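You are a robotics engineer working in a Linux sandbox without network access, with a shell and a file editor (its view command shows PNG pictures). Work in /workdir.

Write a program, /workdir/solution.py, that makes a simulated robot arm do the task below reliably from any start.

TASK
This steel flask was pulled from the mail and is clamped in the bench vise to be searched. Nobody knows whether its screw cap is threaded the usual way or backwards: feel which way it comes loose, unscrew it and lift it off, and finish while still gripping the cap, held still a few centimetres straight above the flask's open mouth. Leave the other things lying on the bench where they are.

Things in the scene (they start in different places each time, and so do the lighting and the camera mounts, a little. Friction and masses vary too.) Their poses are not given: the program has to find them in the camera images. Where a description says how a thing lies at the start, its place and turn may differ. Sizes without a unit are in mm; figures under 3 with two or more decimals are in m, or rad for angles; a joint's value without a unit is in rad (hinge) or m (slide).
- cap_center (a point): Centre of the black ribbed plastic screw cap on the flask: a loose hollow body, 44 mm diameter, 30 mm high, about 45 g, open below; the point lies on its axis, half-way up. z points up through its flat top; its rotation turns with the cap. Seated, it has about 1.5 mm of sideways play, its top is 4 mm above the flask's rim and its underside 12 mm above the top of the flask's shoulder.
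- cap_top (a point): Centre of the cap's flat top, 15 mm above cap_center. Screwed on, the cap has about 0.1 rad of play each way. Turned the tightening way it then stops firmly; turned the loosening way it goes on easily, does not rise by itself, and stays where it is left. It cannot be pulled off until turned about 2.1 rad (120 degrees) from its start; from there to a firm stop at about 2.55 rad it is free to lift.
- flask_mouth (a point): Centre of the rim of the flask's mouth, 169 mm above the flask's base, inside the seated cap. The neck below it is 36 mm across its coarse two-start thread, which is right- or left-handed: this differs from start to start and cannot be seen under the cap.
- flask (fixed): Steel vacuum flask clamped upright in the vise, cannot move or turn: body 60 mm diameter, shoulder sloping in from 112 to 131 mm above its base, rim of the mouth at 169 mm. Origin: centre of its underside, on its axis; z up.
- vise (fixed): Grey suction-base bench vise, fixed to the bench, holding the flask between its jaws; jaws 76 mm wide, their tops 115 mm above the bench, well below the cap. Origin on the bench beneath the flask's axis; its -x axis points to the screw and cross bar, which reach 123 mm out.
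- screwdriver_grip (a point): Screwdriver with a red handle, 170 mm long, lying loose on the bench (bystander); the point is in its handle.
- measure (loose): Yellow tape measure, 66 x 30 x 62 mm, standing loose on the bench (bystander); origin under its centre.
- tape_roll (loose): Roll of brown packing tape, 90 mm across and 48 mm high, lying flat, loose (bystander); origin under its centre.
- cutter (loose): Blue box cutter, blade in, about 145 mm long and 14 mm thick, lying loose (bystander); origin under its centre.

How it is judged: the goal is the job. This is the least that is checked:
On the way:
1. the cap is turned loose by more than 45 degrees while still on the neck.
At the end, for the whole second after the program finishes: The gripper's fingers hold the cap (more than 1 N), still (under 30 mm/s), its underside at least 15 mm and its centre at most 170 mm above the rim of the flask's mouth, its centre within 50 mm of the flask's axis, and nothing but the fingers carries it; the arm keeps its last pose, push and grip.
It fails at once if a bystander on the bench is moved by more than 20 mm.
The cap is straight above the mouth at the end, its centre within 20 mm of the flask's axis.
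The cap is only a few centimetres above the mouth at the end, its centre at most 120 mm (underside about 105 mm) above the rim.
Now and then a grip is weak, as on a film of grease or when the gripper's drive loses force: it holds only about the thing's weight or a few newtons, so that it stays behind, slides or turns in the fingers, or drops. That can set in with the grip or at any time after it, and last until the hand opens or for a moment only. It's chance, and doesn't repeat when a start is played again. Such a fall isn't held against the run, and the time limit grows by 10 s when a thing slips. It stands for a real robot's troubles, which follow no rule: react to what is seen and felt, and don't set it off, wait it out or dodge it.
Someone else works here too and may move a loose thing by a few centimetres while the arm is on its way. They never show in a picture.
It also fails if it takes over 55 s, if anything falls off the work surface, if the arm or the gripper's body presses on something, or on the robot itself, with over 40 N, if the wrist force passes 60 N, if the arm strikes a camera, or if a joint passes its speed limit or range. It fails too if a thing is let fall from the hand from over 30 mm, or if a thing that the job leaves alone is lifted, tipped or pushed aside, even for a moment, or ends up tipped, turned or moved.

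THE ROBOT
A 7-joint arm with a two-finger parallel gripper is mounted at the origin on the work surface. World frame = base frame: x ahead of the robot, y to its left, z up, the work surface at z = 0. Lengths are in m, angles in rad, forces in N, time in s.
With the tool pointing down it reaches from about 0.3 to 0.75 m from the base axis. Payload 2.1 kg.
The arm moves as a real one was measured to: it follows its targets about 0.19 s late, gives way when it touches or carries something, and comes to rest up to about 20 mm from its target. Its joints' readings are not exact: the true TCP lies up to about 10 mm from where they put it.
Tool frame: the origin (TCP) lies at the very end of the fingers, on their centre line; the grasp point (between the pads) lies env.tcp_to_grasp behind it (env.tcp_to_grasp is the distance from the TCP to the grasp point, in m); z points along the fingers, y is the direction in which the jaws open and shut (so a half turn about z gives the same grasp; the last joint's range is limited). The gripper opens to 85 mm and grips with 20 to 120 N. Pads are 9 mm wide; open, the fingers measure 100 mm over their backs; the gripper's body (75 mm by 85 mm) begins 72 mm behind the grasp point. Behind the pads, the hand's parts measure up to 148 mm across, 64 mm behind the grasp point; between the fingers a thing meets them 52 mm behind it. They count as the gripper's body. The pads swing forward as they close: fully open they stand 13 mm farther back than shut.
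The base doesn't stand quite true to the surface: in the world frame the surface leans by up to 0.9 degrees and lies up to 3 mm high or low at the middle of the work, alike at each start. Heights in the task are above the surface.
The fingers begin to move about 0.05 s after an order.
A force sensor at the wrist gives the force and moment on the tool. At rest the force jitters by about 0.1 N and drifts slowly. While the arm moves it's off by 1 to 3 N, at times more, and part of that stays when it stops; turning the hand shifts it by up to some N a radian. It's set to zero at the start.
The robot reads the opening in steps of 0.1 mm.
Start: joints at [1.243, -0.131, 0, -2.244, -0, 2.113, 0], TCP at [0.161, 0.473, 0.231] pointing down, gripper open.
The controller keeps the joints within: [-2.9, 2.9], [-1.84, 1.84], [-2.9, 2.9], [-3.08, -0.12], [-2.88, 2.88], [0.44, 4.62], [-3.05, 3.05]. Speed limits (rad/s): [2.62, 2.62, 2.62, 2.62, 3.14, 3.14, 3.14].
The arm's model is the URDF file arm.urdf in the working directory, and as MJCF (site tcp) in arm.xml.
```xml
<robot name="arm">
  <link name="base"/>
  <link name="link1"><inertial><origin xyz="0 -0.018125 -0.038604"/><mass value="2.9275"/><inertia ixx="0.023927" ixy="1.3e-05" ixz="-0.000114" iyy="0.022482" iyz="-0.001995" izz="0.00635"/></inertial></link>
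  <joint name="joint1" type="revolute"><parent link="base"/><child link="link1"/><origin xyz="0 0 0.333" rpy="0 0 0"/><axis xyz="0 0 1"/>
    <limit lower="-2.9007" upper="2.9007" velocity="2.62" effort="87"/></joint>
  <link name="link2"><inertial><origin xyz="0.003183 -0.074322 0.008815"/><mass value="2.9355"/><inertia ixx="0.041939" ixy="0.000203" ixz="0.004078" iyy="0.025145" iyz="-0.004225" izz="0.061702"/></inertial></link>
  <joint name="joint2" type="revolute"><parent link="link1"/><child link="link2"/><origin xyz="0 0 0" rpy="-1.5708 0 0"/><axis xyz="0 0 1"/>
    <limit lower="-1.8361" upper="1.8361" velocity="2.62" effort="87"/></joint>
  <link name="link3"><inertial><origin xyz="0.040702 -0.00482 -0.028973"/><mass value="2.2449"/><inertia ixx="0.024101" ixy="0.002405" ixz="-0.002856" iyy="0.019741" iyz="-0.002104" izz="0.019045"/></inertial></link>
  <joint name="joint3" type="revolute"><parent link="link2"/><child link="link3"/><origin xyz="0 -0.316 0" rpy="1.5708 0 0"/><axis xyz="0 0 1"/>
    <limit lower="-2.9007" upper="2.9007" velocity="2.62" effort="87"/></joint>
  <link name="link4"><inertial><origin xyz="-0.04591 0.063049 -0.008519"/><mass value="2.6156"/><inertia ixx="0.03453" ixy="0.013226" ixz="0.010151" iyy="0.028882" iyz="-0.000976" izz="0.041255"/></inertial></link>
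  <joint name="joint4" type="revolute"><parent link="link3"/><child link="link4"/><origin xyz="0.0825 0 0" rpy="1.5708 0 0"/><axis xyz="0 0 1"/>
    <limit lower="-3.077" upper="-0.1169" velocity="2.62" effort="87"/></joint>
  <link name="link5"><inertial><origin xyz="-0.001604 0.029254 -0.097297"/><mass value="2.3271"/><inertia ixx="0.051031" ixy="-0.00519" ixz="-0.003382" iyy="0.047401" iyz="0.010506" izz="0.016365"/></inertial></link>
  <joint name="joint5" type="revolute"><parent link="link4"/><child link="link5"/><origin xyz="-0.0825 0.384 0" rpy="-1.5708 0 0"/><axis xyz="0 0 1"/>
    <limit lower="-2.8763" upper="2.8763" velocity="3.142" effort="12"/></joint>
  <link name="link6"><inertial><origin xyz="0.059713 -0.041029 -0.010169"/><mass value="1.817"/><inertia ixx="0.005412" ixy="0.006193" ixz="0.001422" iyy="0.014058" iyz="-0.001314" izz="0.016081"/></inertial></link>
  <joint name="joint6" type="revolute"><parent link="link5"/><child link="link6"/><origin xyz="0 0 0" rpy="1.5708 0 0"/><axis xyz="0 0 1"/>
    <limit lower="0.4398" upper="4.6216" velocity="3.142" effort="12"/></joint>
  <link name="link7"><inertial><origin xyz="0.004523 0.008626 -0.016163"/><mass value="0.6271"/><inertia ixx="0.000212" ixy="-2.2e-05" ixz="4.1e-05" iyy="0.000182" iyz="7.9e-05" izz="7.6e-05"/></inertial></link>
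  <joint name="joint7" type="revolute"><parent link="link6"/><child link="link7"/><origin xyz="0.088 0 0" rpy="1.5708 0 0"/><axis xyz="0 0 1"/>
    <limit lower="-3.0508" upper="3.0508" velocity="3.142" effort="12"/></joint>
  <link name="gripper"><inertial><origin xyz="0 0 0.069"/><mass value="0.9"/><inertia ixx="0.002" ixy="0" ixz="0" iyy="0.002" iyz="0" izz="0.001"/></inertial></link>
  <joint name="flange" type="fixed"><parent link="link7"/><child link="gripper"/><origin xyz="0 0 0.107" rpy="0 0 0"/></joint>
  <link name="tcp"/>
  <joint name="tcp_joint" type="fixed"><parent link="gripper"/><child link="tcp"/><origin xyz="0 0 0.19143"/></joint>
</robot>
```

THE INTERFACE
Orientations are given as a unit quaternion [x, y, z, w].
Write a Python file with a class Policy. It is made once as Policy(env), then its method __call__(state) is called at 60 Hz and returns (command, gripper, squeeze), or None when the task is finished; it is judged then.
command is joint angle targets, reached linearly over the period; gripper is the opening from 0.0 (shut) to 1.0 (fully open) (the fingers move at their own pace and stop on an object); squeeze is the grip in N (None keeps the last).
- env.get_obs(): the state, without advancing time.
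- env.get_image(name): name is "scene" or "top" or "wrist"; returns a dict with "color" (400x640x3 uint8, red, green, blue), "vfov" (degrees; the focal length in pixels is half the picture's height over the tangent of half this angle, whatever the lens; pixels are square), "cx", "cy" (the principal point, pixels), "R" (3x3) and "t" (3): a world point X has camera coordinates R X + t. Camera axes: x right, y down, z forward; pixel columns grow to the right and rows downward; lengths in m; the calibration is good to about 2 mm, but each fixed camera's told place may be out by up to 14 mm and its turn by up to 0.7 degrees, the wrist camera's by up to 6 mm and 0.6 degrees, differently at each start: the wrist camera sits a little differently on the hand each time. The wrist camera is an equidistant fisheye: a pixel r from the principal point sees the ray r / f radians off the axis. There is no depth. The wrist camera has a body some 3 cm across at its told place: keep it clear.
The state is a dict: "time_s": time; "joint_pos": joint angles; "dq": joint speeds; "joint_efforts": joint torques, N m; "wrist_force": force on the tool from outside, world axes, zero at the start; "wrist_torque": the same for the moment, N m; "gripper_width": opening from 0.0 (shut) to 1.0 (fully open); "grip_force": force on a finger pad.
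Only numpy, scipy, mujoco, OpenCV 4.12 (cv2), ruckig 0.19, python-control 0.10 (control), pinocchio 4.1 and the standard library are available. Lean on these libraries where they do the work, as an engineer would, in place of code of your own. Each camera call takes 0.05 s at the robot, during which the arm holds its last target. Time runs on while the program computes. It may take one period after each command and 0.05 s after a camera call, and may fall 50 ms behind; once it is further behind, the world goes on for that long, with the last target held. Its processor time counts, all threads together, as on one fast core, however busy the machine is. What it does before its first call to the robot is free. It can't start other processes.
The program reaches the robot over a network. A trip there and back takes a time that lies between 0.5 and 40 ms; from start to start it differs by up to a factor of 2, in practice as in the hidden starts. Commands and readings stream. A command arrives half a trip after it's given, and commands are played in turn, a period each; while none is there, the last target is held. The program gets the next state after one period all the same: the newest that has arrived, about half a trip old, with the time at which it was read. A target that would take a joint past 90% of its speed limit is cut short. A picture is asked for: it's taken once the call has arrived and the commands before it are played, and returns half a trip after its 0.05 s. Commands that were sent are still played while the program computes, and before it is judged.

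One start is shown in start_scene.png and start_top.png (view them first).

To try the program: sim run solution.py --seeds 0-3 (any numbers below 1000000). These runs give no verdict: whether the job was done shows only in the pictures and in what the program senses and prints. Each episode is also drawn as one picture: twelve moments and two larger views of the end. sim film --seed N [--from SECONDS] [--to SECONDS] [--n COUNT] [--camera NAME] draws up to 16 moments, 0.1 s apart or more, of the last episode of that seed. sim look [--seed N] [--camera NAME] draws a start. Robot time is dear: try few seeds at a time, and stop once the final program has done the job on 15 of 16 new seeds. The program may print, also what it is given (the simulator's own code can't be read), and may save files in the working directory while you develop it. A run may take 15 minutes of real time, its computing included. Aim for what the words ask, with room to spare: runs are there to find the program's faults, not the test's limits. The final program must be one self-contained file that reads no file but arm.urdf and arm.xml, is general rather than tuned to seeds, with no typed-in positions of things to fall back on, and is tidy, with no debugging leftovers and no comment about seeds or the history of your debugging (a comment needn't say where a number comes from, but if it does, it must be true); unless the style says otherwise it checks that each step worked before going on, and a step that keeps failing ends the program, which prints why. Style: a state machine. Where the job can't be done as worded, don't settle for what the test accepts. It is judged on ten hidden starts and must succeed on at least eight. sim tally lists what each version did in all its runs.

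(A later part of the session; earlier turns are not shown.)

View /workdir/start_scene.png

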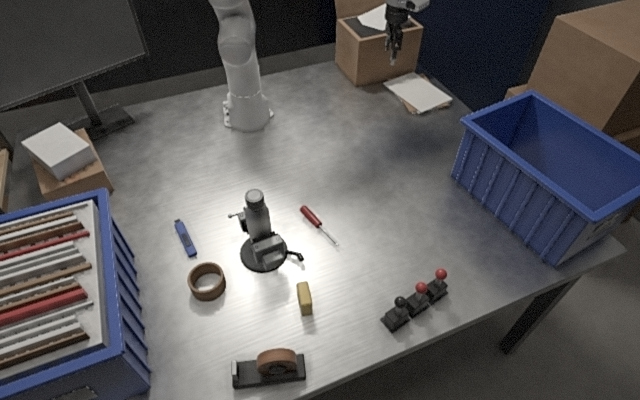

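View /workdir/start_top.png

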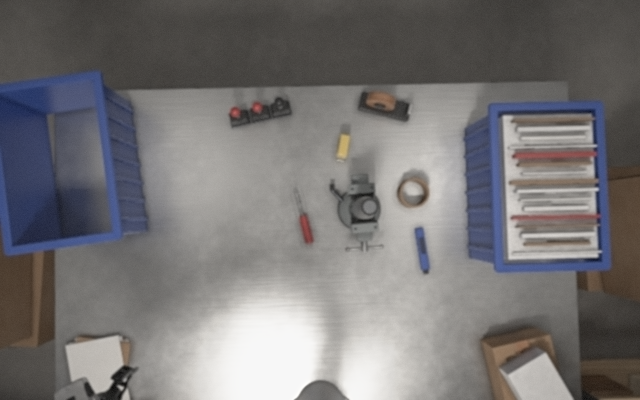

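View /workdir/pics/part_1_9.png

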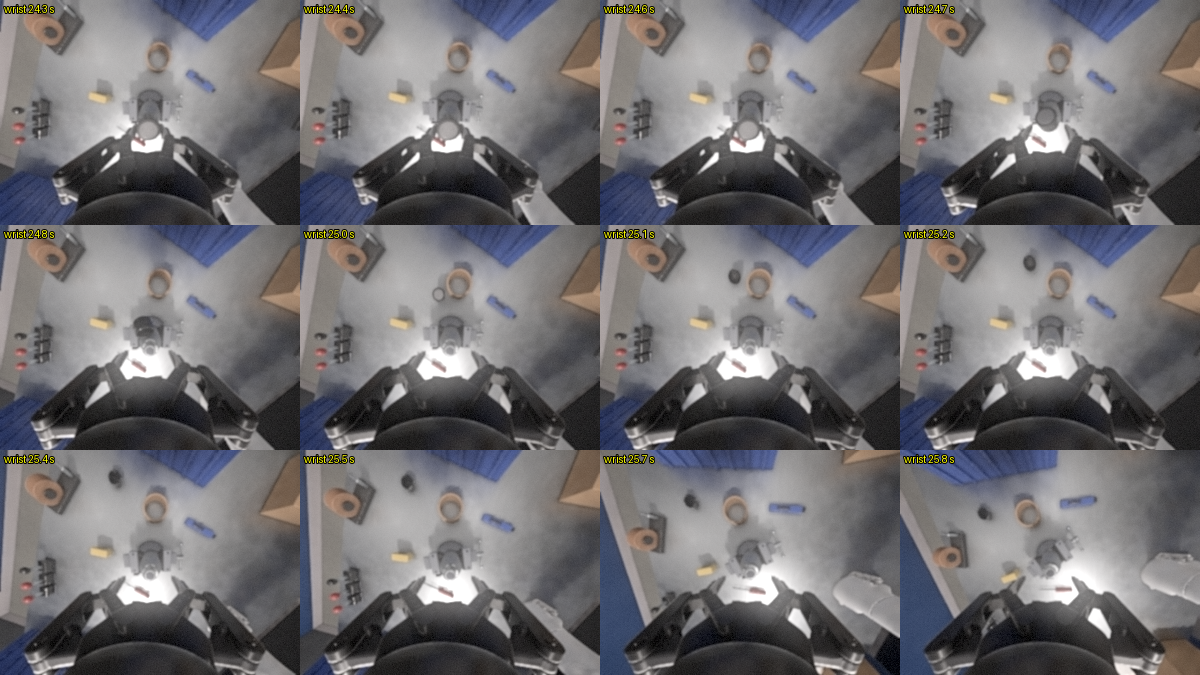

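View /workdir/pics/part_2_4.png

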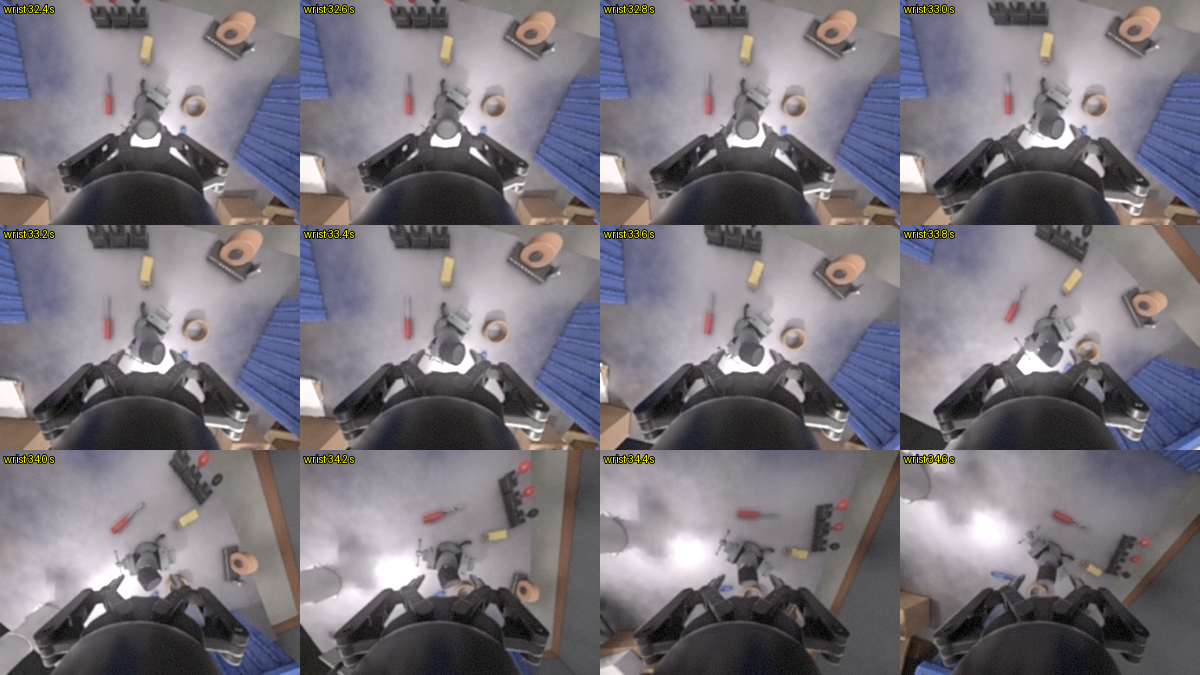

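```bash
cd /workdir; cp solution.py old/sol_v2.py; cat > solution.py <<'E'
"""Unscrew the cap of a clamped flask, whichever hand its thread has, and hold it above the mouth.

A state machine. Each state is a generator that yields once per control period and returns the
next state:

    locate -> approach -> calibrate -> straddle -> grip -> turn <-> tug -> lift -> check
                                          ^                 |        |               |
                                        search <- release <- reseat <----------------+

The cap is recognised by the light disc set into its dark top. Which way it loosens is felt from
the firm stops at both ends of its travel and from whether it follows a gentle pull.
"""
from collections import Counter, deque, namedtuple

import cv2
import mujoco
import numpy as np
from ruckig import InputParameter, OutputParameter, Result, Ruckig
from scipy.ndimage import map_coordinates, maximum_filter
from scipy.optimize import least_squares
from scipy.spatial.transform import Rotation

DT = 1 / 60
UP = np.array([0.0, 0.0, 1.0])

# Robot
REACH = (0.30, 0.75)
STROKE = 0.085                  # full opening of the fingers
LAG_TICKS = 13                  # the arm follows this many periods late
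TRIM_GAIN = 2.5                 # 1/s, integral action against joint friction and sag
PRESS_GAIN = 0.003              # m/s per N, integral action on the vertical force
TRIM_LIMIT = 0.08               # rad
FRICTION_LEAD = np.array([0.003, 0.006, 0, 0.008, 0, 0.012, 0.018])  # rad, in the way of motion
TWIST_LIMIT = 2.92              # rad of the last joint, either way
FORCE_LIMIT = 25.0              # N, ends any move

# Cap and flask
CAP_RADIUS = 0.022
CAP_HALF_HEIGHT = 0.015
CAP_OVERLAP = 0.026             # how far the seated cap reaches down over the neck
DISC_RADIUS = 0.017             # the light disc in the cap's top
RIM_RADIUS = 0.020              # middle of the dark rim around that disc
TOP_HEIGHTS = (0.173, 0.288)    # cap's top, for a flask's base from the bench up to the jaw tops
TIGHT_TRAVEL = 0.45             # rad; an untouched cap that stops within this is being tightened

# Handling; heights are of the TCP over the cap's centre
HIGH_HOVER = 0.125              # while the cap's height is only roughly known
LOW_HOVER = 0.045
GRASP_HEIGHT = -0.011
SQUEEZE = 60.0                  # N
FIRM_GRIP = 20.0                # N, enough to turn the cap
LIGHT_GRIP = 2.0                # N, enough to carry it
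PRESS_FORCE = 2.0               # N, keeps the cap seated while it is turned
STOP_TORQUE = 0.45              # N m, a firm stop
BACK_OFF = 0.25                 # rad from the far stop to the middle of the range where it lifts
TUG_FORCE = 12.0                # N, the thread still holds
FINAL_GAP = 0.030               # cap's underside above the rim at the end
MAX_VISITS = 6                  # to any one state

Cap = namedtuple("Cap", "centre axis")
Sighting = namedtuple("Sighting", "cap tcp tool")


class Failure(Exception):
    """A step cannot be completed; the message says why."""


# ---------------------------------------------------------------------------------- vision

def unit(vector):
    return np.asarray(vector) / np.linalg.norm(vector)


def circle(count, axis=UP):
    """Unit vectors spread evenly round an axis."""
    angle = np.linspace(0, 2 * np.pi, count, endpoint=False)
    first = unit(np.cross([0, 1, 0], axis))
    return np.outer(np.cos(angle), first) + np.outer(np.sin(angle), np.cross(axis, first))


def level_grid(centre, half_width, step):
    """A square, horizontal grid of points, of shape (n, n, 3)."""
    x, y = np.meshgrid(*[np.arange(-half_width, half_width + step / 2, step)] * 2)
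    return centre + np.stack([x, y, np.zeros_like(x)], axis=-1)


class View:
    """One picture, as log brightness that can be sampled at world points."""

    def __init__(self, env, name):
        image = env.get_image(name)
        self.fisheye = name == "wrist"
        self.rotation, self.shift = np.asarray(image["R"]), np.asarray(image["t"])
        self.origin = -self.rotation.T @ self.shift
        self.centre = image["cx"], image["cy"]
        self.focal = image["color"].shape[0] / 2 / np.tan(np.radians(image["vfov"]) / 2)
        grey = cv2.cvtColor(image["color"], cv2.COLOR_RGB2GRAY).astype(np.float32)
        self.brightness = cv2.GaussianBlur(np.log(grey + 10), (0, 0), 0.8 if self.fisheye else 0.5)

    def sample(self, points):
        x, y, z = np.moveaxis(points @ self.rotation.T + self.shift, -1, 0)
        off_axis = np.maximum(np.hypot(x, y), 1e-9)
        scale = self.focal * (np.arctan2(off_axis, z) / off_axis if self.fisheye else 1 / z)
        pixels = [self.centre[1] + scale * y, self.centre[0] + scale * x]
        return map_coordinates(self.brightness, pixels, order=1, mode="nearest")

    def disc_score(self, points, axis=UP):
        """How much each point looks like the middle of an evenly light disc in a dark rim."""
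        points, spokes = points[..., None, :], circle(16, axis)
        contrast = (self.sample(points + 0.8 * DISC_RADIUS * spokes)
                    - self.sample(points + RIM_RADIUS * spokes))
        return contrast.mean(axis=-1) - contrast.std(axis=-1)

    def best_disc(self, point, heights, half_width, axis=UP):
        """The best score, and its place, near the ray through a point at the given heights."""
        ray = point - self.origin
        layers = [level_grid(self.origin + ray * (z - self.origin[2]) / ray[2], half_width, 0.002)
                  for z in heights]
        points = np.reshape(layers, (-1, 3))
        score = self.disc_score(points, axis)
        return score.max(), points[score.argmax()]


def triangulate(origins, points):
    """The point nearest to the rays from each origin through its point."""
    rays = [unit(point - origin) for origin, point in zip(origins, points)]
    across = [np.eye(3) - np.outer(ray, ray) for ray in rays]
    return np.linalg.solve(sum(across), sum(a @ origin for a, origin in zip(across, origins)))


def cap_candidates(top, scene):
    """Upright caps within reach that both fixed cameras seem to show, likeliest first."""
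    grid = level_grid(np.mean(TOP_HEIGHTS) * UP, REACH[1], 0.003)
    radius = np.hypot(grid[..., 0], grid[..., 1])
    reachable = (radius > REACH[0]) & (radius < REACH[1]) & (grid[..., 0] > 0)
    score = np.zeros(radius.shape)
    score[reachable] = top.disc_score(grid[reachable])
    peaks = (score == maximum_filter(score, 9)) & (score > 0.03)
    found = []
    for k in np.argsort(-score[peaks])[:5]:
        from_top = grid[peaks][k]
        ray = from_top - top.origin
        along_ray = [top.origin + ray * (z - top.origin[2]) / ray[2]
                     for z in np.linspace(*TOP_HEIGHTS, 6)]
        scene_score, from_scene = max((scene.best_disc(p, p[2:], 0.024) for p in along_ray),
                                      key=lambda match: match[0])
        if scene_score > 0.03:
            disc = triangulate([top.origin, scene.origin], [from_top, from_scene])
            found.append((score[peaks][k] * scene_score, Cap(disc - CAP_HALF_HEIGHT * UP, UP)))
    return [cap for _, cap in sorted(found, key=lambda item: -item[0])]


def fit_disc(view, disc, axis):
    """Refine a disc's place and axis from its edge; also returns the edge's median misfit."""
    radii = np.arange(0.013, 0.021, 0.0001)

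    def misfit(guess, rays):
        to_disc, normal = guess[:3] - view.origin, np.append(guess[3:], 1.0)
        hits = rays * (to_disc @ normal / (rays @ normal))[:, None]
        return np.linalg.norm(hits - to_disc, axis=1) - DISC_RADIUS

    for _ in range(2):
        spokes = circle(48, axis)
        profiles = view.sample(disc + spokes[:, None] * radii[:, None])
        edge = disc + spokes * radii[np.gradient(profiles, axis=1).argmin(axis=1), None]
        fit = least_squares(misfit, [*disc, *axis[:2] / axis[2]], args=(edge - view.origin,),
                            loss="soft_l1", f_scale=3e-4, x_scale=[1e-3] * 3 + [0.1] * 2, max_nfev=20)
        disc, axis = fit.x[:3], unit([*fit.x[3:], 1.0])
    return disc, axis, np.median(np.abs(fit.fun))


def measure_cap(view, guesses, half_width):
    """The cap near the best of some guesses, ranged by its disc's size; None if it isn't there."""
    matches = []
    for guess in guesses:
        disc = guess.centre + CAP_HALF_HEIGHT * guess.axis
        heights = disc[2] + np.array([-0.6, 0.0, 0.6]) * half_width
        matches.append((*view.best_disc(disc, heights, half_width, guess.axis), guess.axis))
    score, disc, axis = max(matches, key=lambda match: match[0])
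    if score < 0.04:
        return None
    disc, axis, misfit = fit_disc(view, disc, axis)
    return Cap(disc - CAP_HALF_HEIGHT * axis, axis) if misfit < 5e-4 else None


def resting_poses(seat):
    """Ways for a loose cap to rest on the flask: seated, or perched on the neck at a lean."""
    pivot = seat + 0.008 * UP
    axes = [Rotation.from_rotvec(lean * hinge).apply(UP)
            for lean in (0.25, 0.5, 0.75) for hinge in circle(10)]
    return [Cap(seat, UP)] + [Cap(pivot + 0.012 * axis, axis) for axis in [UP, *axes]]


def fit_mount(sightings):
    """The cap's centre and the wrist camera's sideways error, from sightings at several twists."""
    rows = np.vstack([np.hstack([np.eye(3), -seen.tool[:, :2]]) for seen in sightings])
    centres = np.concatenate([seen.cap.centre for seen in sightings])
    solution = np.linalg.lstsq(rows, centres, rcond=None)[0]
    misfit = np.abs(rows @ solution - centres).reshape(-1, 3)[:, :2].max()
    return solution[:3], np.append(solution[3:], 0.0), misfit


# ---------------------------------------------------------------------------------- motion

class Arm:
    """Holds the tool pointing down at a reference pose [x, y, z, angle of the last joint]."""

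    def __init__(self, joints):
        self.model = mujoco.MjModel.from_xml_path("arm.xml")
        self.data = mujoco.MjData(self.model)
        self.site = self.model.site("tcp").id
        self.pose = np.append(self.forward(joints)[0], joints[6])
        self.history = deque([np.array(joints)] * LAG_TICKS, LAG_TICKS)
        self.trim = np.zeros(7)         # added to the joint targets
        self.heading = np.zeros(7)      # the way each joint last moved, from -1 to 1

    def forward(self, joints):
        self.data.qpos[:] = joints
        mujoco.mj_kinematics(self.model, self.data)
        site = self.data.site(self.site)
        return site.xpos.copy(), site.xmat.reshape(3, 3).copy()

    def inverse(self, pose):
        """Joints for a pose near the last one, with the whole arm in one vertical plane."""
        shoulder, elbow = self.history[-1][[1, 3]]

        def joints():
            return np.array([np.arctan2(pose[1], pose[0]), shoulder, 0, elbow, 0,
                             shoulder - elbow, pose[3]])

        jacobian = np.zeros((3, 7))
        for _ in range(3):
            error = pose[:3] - self.forward(joints())[0]
            mujoco.mj_comPos(self.model, self.data)
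            mujoco.mj_jacSite(self.model, self.data, jacobian, None, self.site)
            planar = jacobian[:, [1, 3]] + np.outer(jacobian[:, 5], [1, -1])
            shoulder, elbow = [shoulder, elbow] + np.linalg.lstsq(planar, error, rcond=None)[0]
        return joints()

    def track(self, measured):
        """Trim away the error in position."""
        error = np.clip(self.history[0] - measured, -0.02, 0.02)
        self.trim[:6] += TRIM_GAIN * DT * error[:6]

    def press(self, measured, excess):
        """Trim away an excess of downward push, without sinking far; give way sideways."""
        if excess > 0 or self.forward(measured)[0][2] > self.pose[2] - 0.002:
            risen = self.pose + [0, 0, PRESS_GAIN * DT * excess, 0]
            self.trim += self.inverse(risen) - self.inverse(self.pose)

    def command(self):
        joints = self.inverse(self.pose)
        self.heading = np.clip(self.heading + (joints - self.history[-1]) / 0.005, -1, 1)
        self.history.append(joints)
        self.trim = np.clip(self.trim, -TRIM_LIMIT, TRIM_LIMIT)
        return joints + self.trim + FRICTION_LEAD * self.heading


def trajectory(start, goal, speed, spin):
    """Jerk-limited poses from rest to rest, one per period."""
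    generator, request, output = Ruckig(4, DT), InputParameter(4), OutputParameter(4)
    request.current_position, request.target_position = list(start), list(goal)
    request.max_velocity = [speed] * 3 + [spin]
    request.max_acceleration = [0.8] * 3 + [5.0]
    request.max_jerk = [5.0] * 3 + [40.0]
    result = Result.Working
    while result == Result.Working:
        result = generator.update(request, output)
        output.pass_to_input(request)
        yield np.array(output.new_position)


# ---------------------------------------------------------------------------------- the task

class Policy:
    def __init__(self, env):
        self.env = env
        self.state = env.get_obs()
        self.arm = Arm(self.state["joint_pos"])
        self.wrenches = deque(maxlen=3)
        self.opening = 1.0
        self.pressing = False       # vertical force control in place of position tracking
        self.candidates = []
        self.cap = None             # as last seen
        self.seat = None            # the cap's centre when seated
        self.mount = np.zeros(3)    # wrist camera's offset from its told place, in tool axes
        self.grasp = None           # from the TCP to the cap's centre, in the present grip
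        self.idle_force = None      # vertical force read just before gripping
        self.idle_torque = None     # axial torque likewise
        self.way = -1               # sign of the last joint's turn; the usual loosening way first
        self.untouched = True       # the cap has not been turned yet
        self.machine = self.run()

    def __call__(self, state):
        self.state = state
        self.wrenches.append(np.concatenate([state["wrist_force"], state["wrist_torque"]]))
        try:
            next(self.machine)
        except StopIteration:
            return None
        if self.pressing:
            self.arm.press(state["joint_pos"], self.support - PRESS_FORCE)
        else:
            self.arm.track(state["joint_pos"])
        return self.arm.command(), self.opening, SQUEEZE

    def run(self):
        visits, step = Counter(), self.locate
        try:
            while step is not None:
                visits[step] += 1
                if visits[step] > MAX_VISITS:
                    raise Failure(f"'{step.__name__}' was tried {MAX_VISITS} times without success")
                step = yield from step()
        except Failure as reason:
            self.say(f"giving up: {reason}")

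    def say(self, message):
        print(f"{self.state['time_s']:5.1f} s  {message}")

    # ---- senses

    @property
    def tcp(self):
        return self.arm.forward(self.state["joint_pos"])[0]

    @property
    def twist(self):
        return self.state["joint_pos"][6]

    @property
    def force(self):
        return np.mean(self.wrenches, axis=0)[:3]

    @property
    def support(self):
        """Upward force on the gripped cap."""
        return self.force[2] - self.idle_force

    @property
    def axial_torque(self):
        """Moment on the tool about its own axis, signed like the last joint."""
        tool = self.arm.forward(self.state["joint_pos"])[1]
        return np.mean(self.wrenches, axis=0)[3:] @ tool[:, 2]

    @property
    def rise(self):
        """Height of the gripped cap above its seat."""
        return (self.tcp + self.grasp - self.seat)[2]

    @property
    def seated(self):
        """The cap, as last seen, sits upright and fully down on the neck."""
        return self.cap.centre[2] < self.seat[2] + 0.006 and self.cap.axis[2] > np.cos(0.2)

    def holding(self, grip):
        """The fingers stand a cap's width apart and press with at least this force."""
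        width = self.state["gripper_width"] * STROKE
        return abs(width - 2 * CAP_RADIUS) < 0.007 and self.state["grip_force"] >= grip

    def sight(self, guesses, half_width=0.016):
        """Look for the cap with the wrist camera and note it; returns a Sighting or None."""
        for _ in range(2):
            tcp, tool = self.arm.forward(self.state["joint_pos"])
            offset = tool @ self.mount
            cap = measure_cap(View(self.env, "wrist"),
                              [Cap(centre - offset, axis) for centre, axis in guesses], half_width)
            yield
            if cap is not None:
                self.cap = Cap(cap.centre + offset, cap.axis)
                return Sighting(self.cap, tcp, tool)
        return None

    def sight_in_hand(self):
        """Look for the cap between the fingers and note how it sits there."""
        seen = yield from self.sight([Cap(self.tcp + self.grasp, self.cap.axis)])
        if seen is not None:
            self.grasp = seen.cap.centre - seen.tcp
        return seen

    # ---- moves

    def carrying(self, rise):
        """The TCP position that puts the gripped cap straight above its seat by this much."""
        return self.seat + rise * UP - self.grasp

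    def final_rise(self):
        """The rise that leaves the wanted gap below the cap, however it leans."""
        return CAP_OVERLAP + FINAL_GAP + CAP_RADIUS * np.linalg.norm(self.cap.axis[:2])

    def wait(self, seconds):
        for _ in range(round(seconds / DT)):
            yield

    def move(self, position=None, twist=None, speed=0.1, spin=1.8, until=None, dwell=0.0):
        """Move, then dwell. Stops short where the arm is, and returns True, if until() holds."""
        goal = self.arm.pose.copy()
        if position is not None:
            goal[:3] = position
        if twist is not None:
            goal[3] = twist
        rest = self.force
        for pose in [*trajectory(self.arm.pose, goal, speed, spin), *[goal] * round(dwell / DT)]:
            self.arm.pose = pose.copy()
            yield
            blocked = np.linalg.norm(self.force - rest) > FORCE_LIMIT
            if blocked or (until is not None and until()):
                if position is not None:
                    self.arm.pose[:3] = self.tcp
                if twist is not None:
                    self.arm.pose[3] = self.twist
                if blocked:
                    yield
                    raise Failure("the hand ran into something")
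                return True
        return False

    def settle(self, tolerance=0.003, timeout=1.5):
        """Wait until the arm rests near its reference; height counts half."""
        yield from self.wait(0.3)
        for _ in range(round(timeout / DT)):
            near = np.linalg.norm((self.tcp - self.arm.pose[:3]) * [1, 1, 0.5]) < tolerance
            if near and np.abs(self.state["dq"]).max() < 0.03:
                return
            yield

    # ---- states

    def locate(self):
        """Find the cap roughly with the fixed cameras."""
        self.candidates = cap_candidates(View(self.env, "top"), View(self.env, "scene"))
        yield
        if not self.candidates:
            self.say("no cap seen by the fixed cameras")
            return self.locate
        return self.approach

    def approach(self):
        """Go well above the likeliest place, and confirm the cap with the wrist camera."""
        guess = self.candidates.pop(0)
        height = max(guess.centre[2] + HIGH_HOVER, TOP_HEIGHTS[1] + LOW_HOVER)
        yield from self.move([*self.arm.pose[:2], height], speed=0.3)
        yield from self.move([*guess.centre[:2], height], twist=1.2, speed=0.35)
        yield from self.settle(0.01)
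        if (yield from self.sight([guess], 0.05)) is None:
            self.say(f"no cap near {guess.centre.round(3)}")
            return self.approach if self.candidates else self.locate
        return self.calibrate

    def calibrate(self):
        """View the cap from three twists: the camera's mounting error turns with the hand."""
        hover, sightings = self.cap.centre + LOW_HOVER * UP, []
        for twist in (1.2, -1.2, 0.0):
            yield from self.move(hover, twist, speed=0.15)
            yield from self.settle(0.006)
            sightings.append((yield from self.sight([Cap(self.cap.centre, UP)], 0.024)))
        if any(seen is None for seen in sightings):
            self.say("lost sight of the cap")
            return self.calibrate
        centre, mount, misfit = fit_mount(sightings)
        if misfit > 0.002:
            self.say(f"the views of the cap disagree by {misfit * 1e3:.1f} mm")
            return self.calibrate
        self.cap, self.seat, self.mount = Cap(centre, UP), centre, mount
        self.say(f"cap at {centre.round(4)}, wrist camera off by {(mount[:2] * 1e3).round(1)} mm")
        return self.straddle

    def straddle(self):
        """Bring the open fingers round the cap and centre them on it by sight."""
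        (x, y, _), (lean_x, lean_y, _) = self.cap
        across_lean = (np.arctan2(y, x) - np.arctan2(lean_y, lean_x) + np.pi / 2) % np.pi - np.pi / 2
        yield from self.move([x, y, self.arm.pose[2]], 0.0 if self.seated else across_lean)
        rest = self.force
        for _ in range(4):
            if (yield from self.move(self.cap.centre + GRASP_HEIGHT * UP, speed=0.07, dwell=0.2,
                                     until=lambda: np.linalg.norm(self.force - rest) > 8.0)):
                self.say("touched something on the way down")
                return self.search
            yield from self.settle(0.001, timeout=0.8)
            seen = yield from self.sight([self.cap])
            if seen is None:
                self.say("the cap is not between the fingers")
                return self.search
            error = np.linalg.norm((self.cap.centre + GRASP_HEIGHT * UP - seen.tcp) * [1, 1, 0.3])
            if error < 0.0016:
                break
        if error > 0.003:
            self.say(f"still {error * 1e3:.1f} mm off the cap")
            return self.straddle
        if self.untouched:
            self.seat = self.cap.centre
        return self.grip

    def grip(self):
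        """Close on the cap. One that only perches on the neck needs no turning."""
        self.idle_force, self.idle_torque = self.force[2], self.axial_torque
        self.grasp, self.opening = self.cap.centre - self.tcp, 0.0
        yield from self.wait(0.7)
        if not self.holding(FIRM_GRIP if self.seated else LIGHT_GRIP):
            self.say("no firm grip on the cap")
            return self.release
        return self.turn if self.seated else self.lift

    def turn(self):
        """Turn to a firm stop. One met at once on an untouched cap means the other way loosens."""
        start, probing = self.twist, self.untouched
        self.untouched, self.pressing = False, True

        def resisted():
            resistance = self.way * (self.idle_torque - self.axial_torque)
            return resistance > STOP_TORQUE or not self.holding(FIRM_GRIP)

        stopped = probing and (yield from self.move(twist=start + self.way * (TIGHT_TRAVEL + 0.1),
                                                    spin=0.4, until=resisted))
        if not stopped:
            stopped = yield from self.move(twist=self.way * TWIST_LIMIT, spin=0.7, until=resisted,
                                           dwell=0.3)
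        travel = abs(self.twist - start)
        if not (stopped and self.holding(FIRM_GRIP)):
            self.say(f"weak grip: {travel:.2f} rad turned without feeling a stop")
            return self.reseat
        sense = "clockwise" if self.way > 0 else "anticlockwise"
        self.say(f"firm stop after {travel:.2f} rad {sense}")
        if probing and travel < TIGHT_TRAVEL:
            self.way = -self.way
            return self.turn
        yield from self.move(twist=self.twist - self.way * BACK_OFF, spin=0.7, dwell=0.3)
        return self.tug

    def tug(self):
        """Pull gently up the neck. If the thread holds, that stop was the tight one."""
        yield from self.sight_in_hand()
        pose, trim = self.arm.pose.copy(), self.arm.trim.copy()
        self.pressing = False

        def weak_on_neck():
            return not self.holding(FIRM_GRIP) and self.rise < CAP_OVERLAP / 2

        stopped = yield from self.move(self.carrying(CAP_OVERLAP), speed=0.03, dwell=0.1,
                                       until=lambda: self.support < -TUG_FORCE or weak_on_neck())
        if not stopped:
            return self.lift
        if weak_on_neck():
            self.say("weak grip during the pull")
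            return self.reseat
        self.say("the cap does not follow the pull: turning the other way")
        self.arm.pose, self.arm.trim, self.way = pose, trim, -self.way
        return self.turn

    def lift(self):
        """Raise the cap to its final place above the mouth."""
        yield from self.move(self.carrying(self.final_rise()), speed=0.05)
        yield from self.settle()
        return self.check

    def check(self):
        """Confirm by sight and feel that the cap is held, still, above the mouth."""
        first = yield from self.sight_in_hand()
        yield from self.wait(0.3)
        second = yield from self.sight_in_hand()
        if first is None or second is None or not self.holding(LIGHT_GRIP):
            self.say("the cap is not held")
            return self.reseat
        creep = (second.cap.centre - second.tcp) - (first.cap.centre - first.tcp)
        if np.linalg.norm(creep) > 0.002:
            self.say("the cap is sliding in the fingers")
            return self.reseat
        offset = self.cap.centre - self.seat
        aside, shortfall = np.linalg.norm(offset[:2]), self.final_rise() - offset[2]
        if aside > 0.006 or abs(shortfall) > 0.005:
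            self.say("the cap is not where it should be: correcting")
            return self.lift
        self.say(f"done: cap held {(FINAL_GAP - shortfall) * 1e3:.0f} mm above the rim, "
                 f"{aside * 1e3:.1f} mm off the axis")
        return None

    def reseat(self):
        """Put a raised cap fully back on the neck, where it can be let go without toppling."""
        if not self.holding(0.0) or self.rise < 0.004:
            return self.release
        self.pressing = False
        if self.rise > CAP_OVERLAP - 0.008:
            yield from self.move(self.carrying(CAP_OVERLAP + 0.004), speed=0.05)
            yield from self.settle(0.001)
        yield from self.move(self.carrying(0.0), speed=0.025, dwell=0.3,
                             until=lambda: self.support > 5.0)
        if self.rise > 0.006 and self.holding(LIGHT_GRIP):
            self.say("the cap caught on the neck, but is still held")
            return self.lift
        return self.release

    def release(self):
        """Let go; if the cap is seen seated, grip it afresh from here."""
        self.opening, self.pressing = 1.0, False
        yield from self.wait(0.6)
        seen = yield from self.sight([Cap(self.seat, UP)])
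        return self.straddle if seen is not None and self.seated else self.search

    def search(self):
        """Back off above the flask and find how the cap rests on it."""
        yield from self.move(self.seat + (LOW_HOVER + 0.01) * UP)
        yield from self.settle()
        if (yield from self.sight(resting_poses(self.seat), 0.012)) is None:
            raise Failure("the cap is no longer on the flask")
        lean = np.degrees(np.arccos(self.cap.axis[2]))
        self.say("the cap is seated" if self.seated else f"the cap perches at {lean:.0f} degrees")
        return self.straddle
E
cat > a5.py <<'E'
import sys,pickle,time,numpy as np,solution as S
np.set_printoptions(precision=1,suppress=True)
class E:
    def __init__(s,i): s.i=i
    def get_image(s,n): return s.i
for f in sys.argv[1:]:
    L,ims=pickle.load(open(f,'rb')); print(f); x=[l for l in L if l['stage']=='grip'][0]['tcp']+[0,0,.011]
    print('fixed',[c.centre*1e3 for c in S.cap_candidates(S.View(E(ims[0][1]),'top'),S.View(E(ims[1][1]),'scene'))])
    for n,i,t in ims[2:]:
        l=min(L,key=lambda l:abs(l['time_s']-t)); v=S.View(E(i),n); t0=time.time()
        if l['stage'] in('search',): g,w=S.resting_poses(x),.012
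        elif l['stage'] in('check','tug'): g,w=[S.Cap(l['tcp']-[0,0,-.011],S.UP)],.016
        else: g,w=[S.Cap(x,S.UP)],.024
        p=S.measure_cap(v,g,w)
        print('%.1f'%t,l['stage'],round(l['joint_pos'][6],2),None if p is None else ((p.centre-x)*1e3,np.degrees(np.arcsin(p.axis[:2]))),'%.0f ms'%((time.time()-t0)*1e3))
E
python a5.py /tmp/r_*.pkl
```

```text
/tmp/r_494_-158.pkl
fixed [array([ 507. , -144.2,  236.2])]
4.3 approach 1.2 (array([ -1.4, -11.4,  -0.9]), array([ 8.1, 32.9])) 20 ms
5.6 calibrate 1.2 (array([  1.4, -10.1,  -0.8]), array([-0.7, 35.2])) 11 ms
7.8 calibrate -1.2 (array([-2.8,  1.5, -2.3]), array([ 0.3, -0.3])) 8 ms
9.4 calibrate -0.0 (array([ 8.1, -1. ,  1.8]), array([-36. ,   9.5])) 10 ms
11.8 straddle -0.0 (array([ 1. ,  2.2, -0.7]), array([0.2, 0.6])) 9 ms
13.1 straddle -0.0 (array([ 0.8,  2. , -0.4]), array([0.2, 1.1])) 8 ms
13.9 straddle -0.0 (array([ 1.2,  1.9, -0.9]), array([-0.2,  1.4])) 9 ms
20.4 tug -2.42 (array([-3.4,  0.1, -2.2]), array([-0.8, -0.4])) 7 ms
22.8 check -2.42 (array([-3.2,  0.3, 57.4]), array([-0.6, -0.7])) 7 ms
23.1 check -2.42 (array([-3.4, -0.3, 58.1]), array([-0.6,  0.4])) 7 ms
27.1 search -0.01 None 37 ms
27.2 search -0.0 None 37 ms
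/tmp/r_575_61.pkl
fixed [array([568.4,  66.5, 210.4])]
3.7 approach 1.2 (array([ 3. , -3.9, -2.1]), array([-3.1,  1. ])) 9 ms
5.0 calibrate 1.2 (array([ 2.6, -2. , -1.6]), array([-2.5,  1.5])) 8 ms
7.2 calibrate -1.2 (array([0.6, 9.6, 4.2]), array([ -9.8, -39. ])) 11 ms
8.7 calibrate -0.01 (array([ 1.4,  1.1, -0.3]), array([-1.8,  0. ])) 8 ms
11.1 straddle -0.0 (array([1.2, 2.6, 0.6]), array([-1.8,  0.5])) 8 ms
17.6 tug -2.44 (array([-3.6, -0. ,  0.4]), array([-0.8, -0.7])) 7 ms
20.0 check -2.44 (array([-0.9,  0.5, 57.2]), array([-0.2, -1.1])) 8 ms
20.4 check -2.44 None 2 ms
20.5 check -2.44 None 2 ms
23.2 search -0.01 (array([0.9, 4.8, 3.4]), array([-4.7, 19.8])) 43 ms
23.3 search -0.0 (array([0.9, 4.8, 3.2]), array([-4.4, 20. ])) 43 ms
/tmp/r_576_104.pkl
fixed [array([571.2, 110.3, 230.9]), array([ 531.5, -480.7,  231.3])]
3.7 approach 1.2 (array([-1.1, -4.9,  3.7]), array([ 1.3, -1.5])) 12 ms
5.0 calibrate 1.2 (array([-2.1, -3. ,  3.1]), array([0.9, 0.4])) 9 ms
7.2 calibrate -1.2 (array([0.8, 0.2, 1.6]), array([-0.2,  0.6])) 9 ms
8.8 calibrate -0.01 (array([ 1.7, -2.2, -0.7]), array([-0.3, -0.6])) 10 ms
11.2 straddle -0.0 (array([ 2.5, -1. , -1.3]), array([-1.9, -0.1])) 10 ms
17.6 tug 2.42 (array([-2.5,  0.3,  2.7]), array([0.5, 0.3])) 8 ms
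19.8 check 2.42 (array([-8.7, -7.1, 60.6]), array([31.6, 34.4])) 7 ms
20.2 check 2.42 None 8 ms
20.3 check 2.42 None 8 ms
23.0 search 0.0 (array([-0.5,  1.8,  4.3]), array([-5.1, 21.8])) 42 ms
23.1 search -0.0 (array([-0.6,  1.8,  4.8]), array([-5.5, 21.8])) 42 ms
/tmp/r_609_-5.pkl
fixed [array([598.7,   4.2, 227.4]), array([ 210.1, -438.6,  240. ])]
3.9 approach 1.2 (array([ 0.5, -4.6, -4.6]), array([-1.5,  1. ])) 9 ms
5.2 calibrate 1.2 (array([ 0.5, -1.8, -2.8]), array([-2.2,  1.2])) 11 ms
7.5 calibrate -1.2 (array([3.3, 7.9, 0.4]), array([-13.4, -36. ])) 11 ms
9.0 calibrate -0.01 (array([ 8.7, -1. , -0. ]), array([-36.6,   0.8])) 11 ms
11.4 straddle -0.0 (array([10.4, -0.2,  3.6]), array([-49.2,   3.2])) 10 ms
12.2 straddle -0.0 (array([10.6, -0. ,  3.8]), array([-50.2,   2.8])) 10 ms
21.4 search -0.0 (array([ 1.1, -1.3, -3.2]), array([-1.9,  0.8])) 44 ms
23.0 straddle -0.0 (array([10.5,  0.4,  4.1]), array([-50.7,   1.4])) 9 ms
24.2 straddle -0.0 (array([10.6, -0. ,  3.6]), array([-49.9,   2.7])) 9 ms
26.2 tug 0.11 (array([ 0.8,  0.7, -0.5]), array([-1. ,  0.8])) 7 ms
35.6 search -0.0 None 42 ms
35.6 search -0.0 None 38 ms
```

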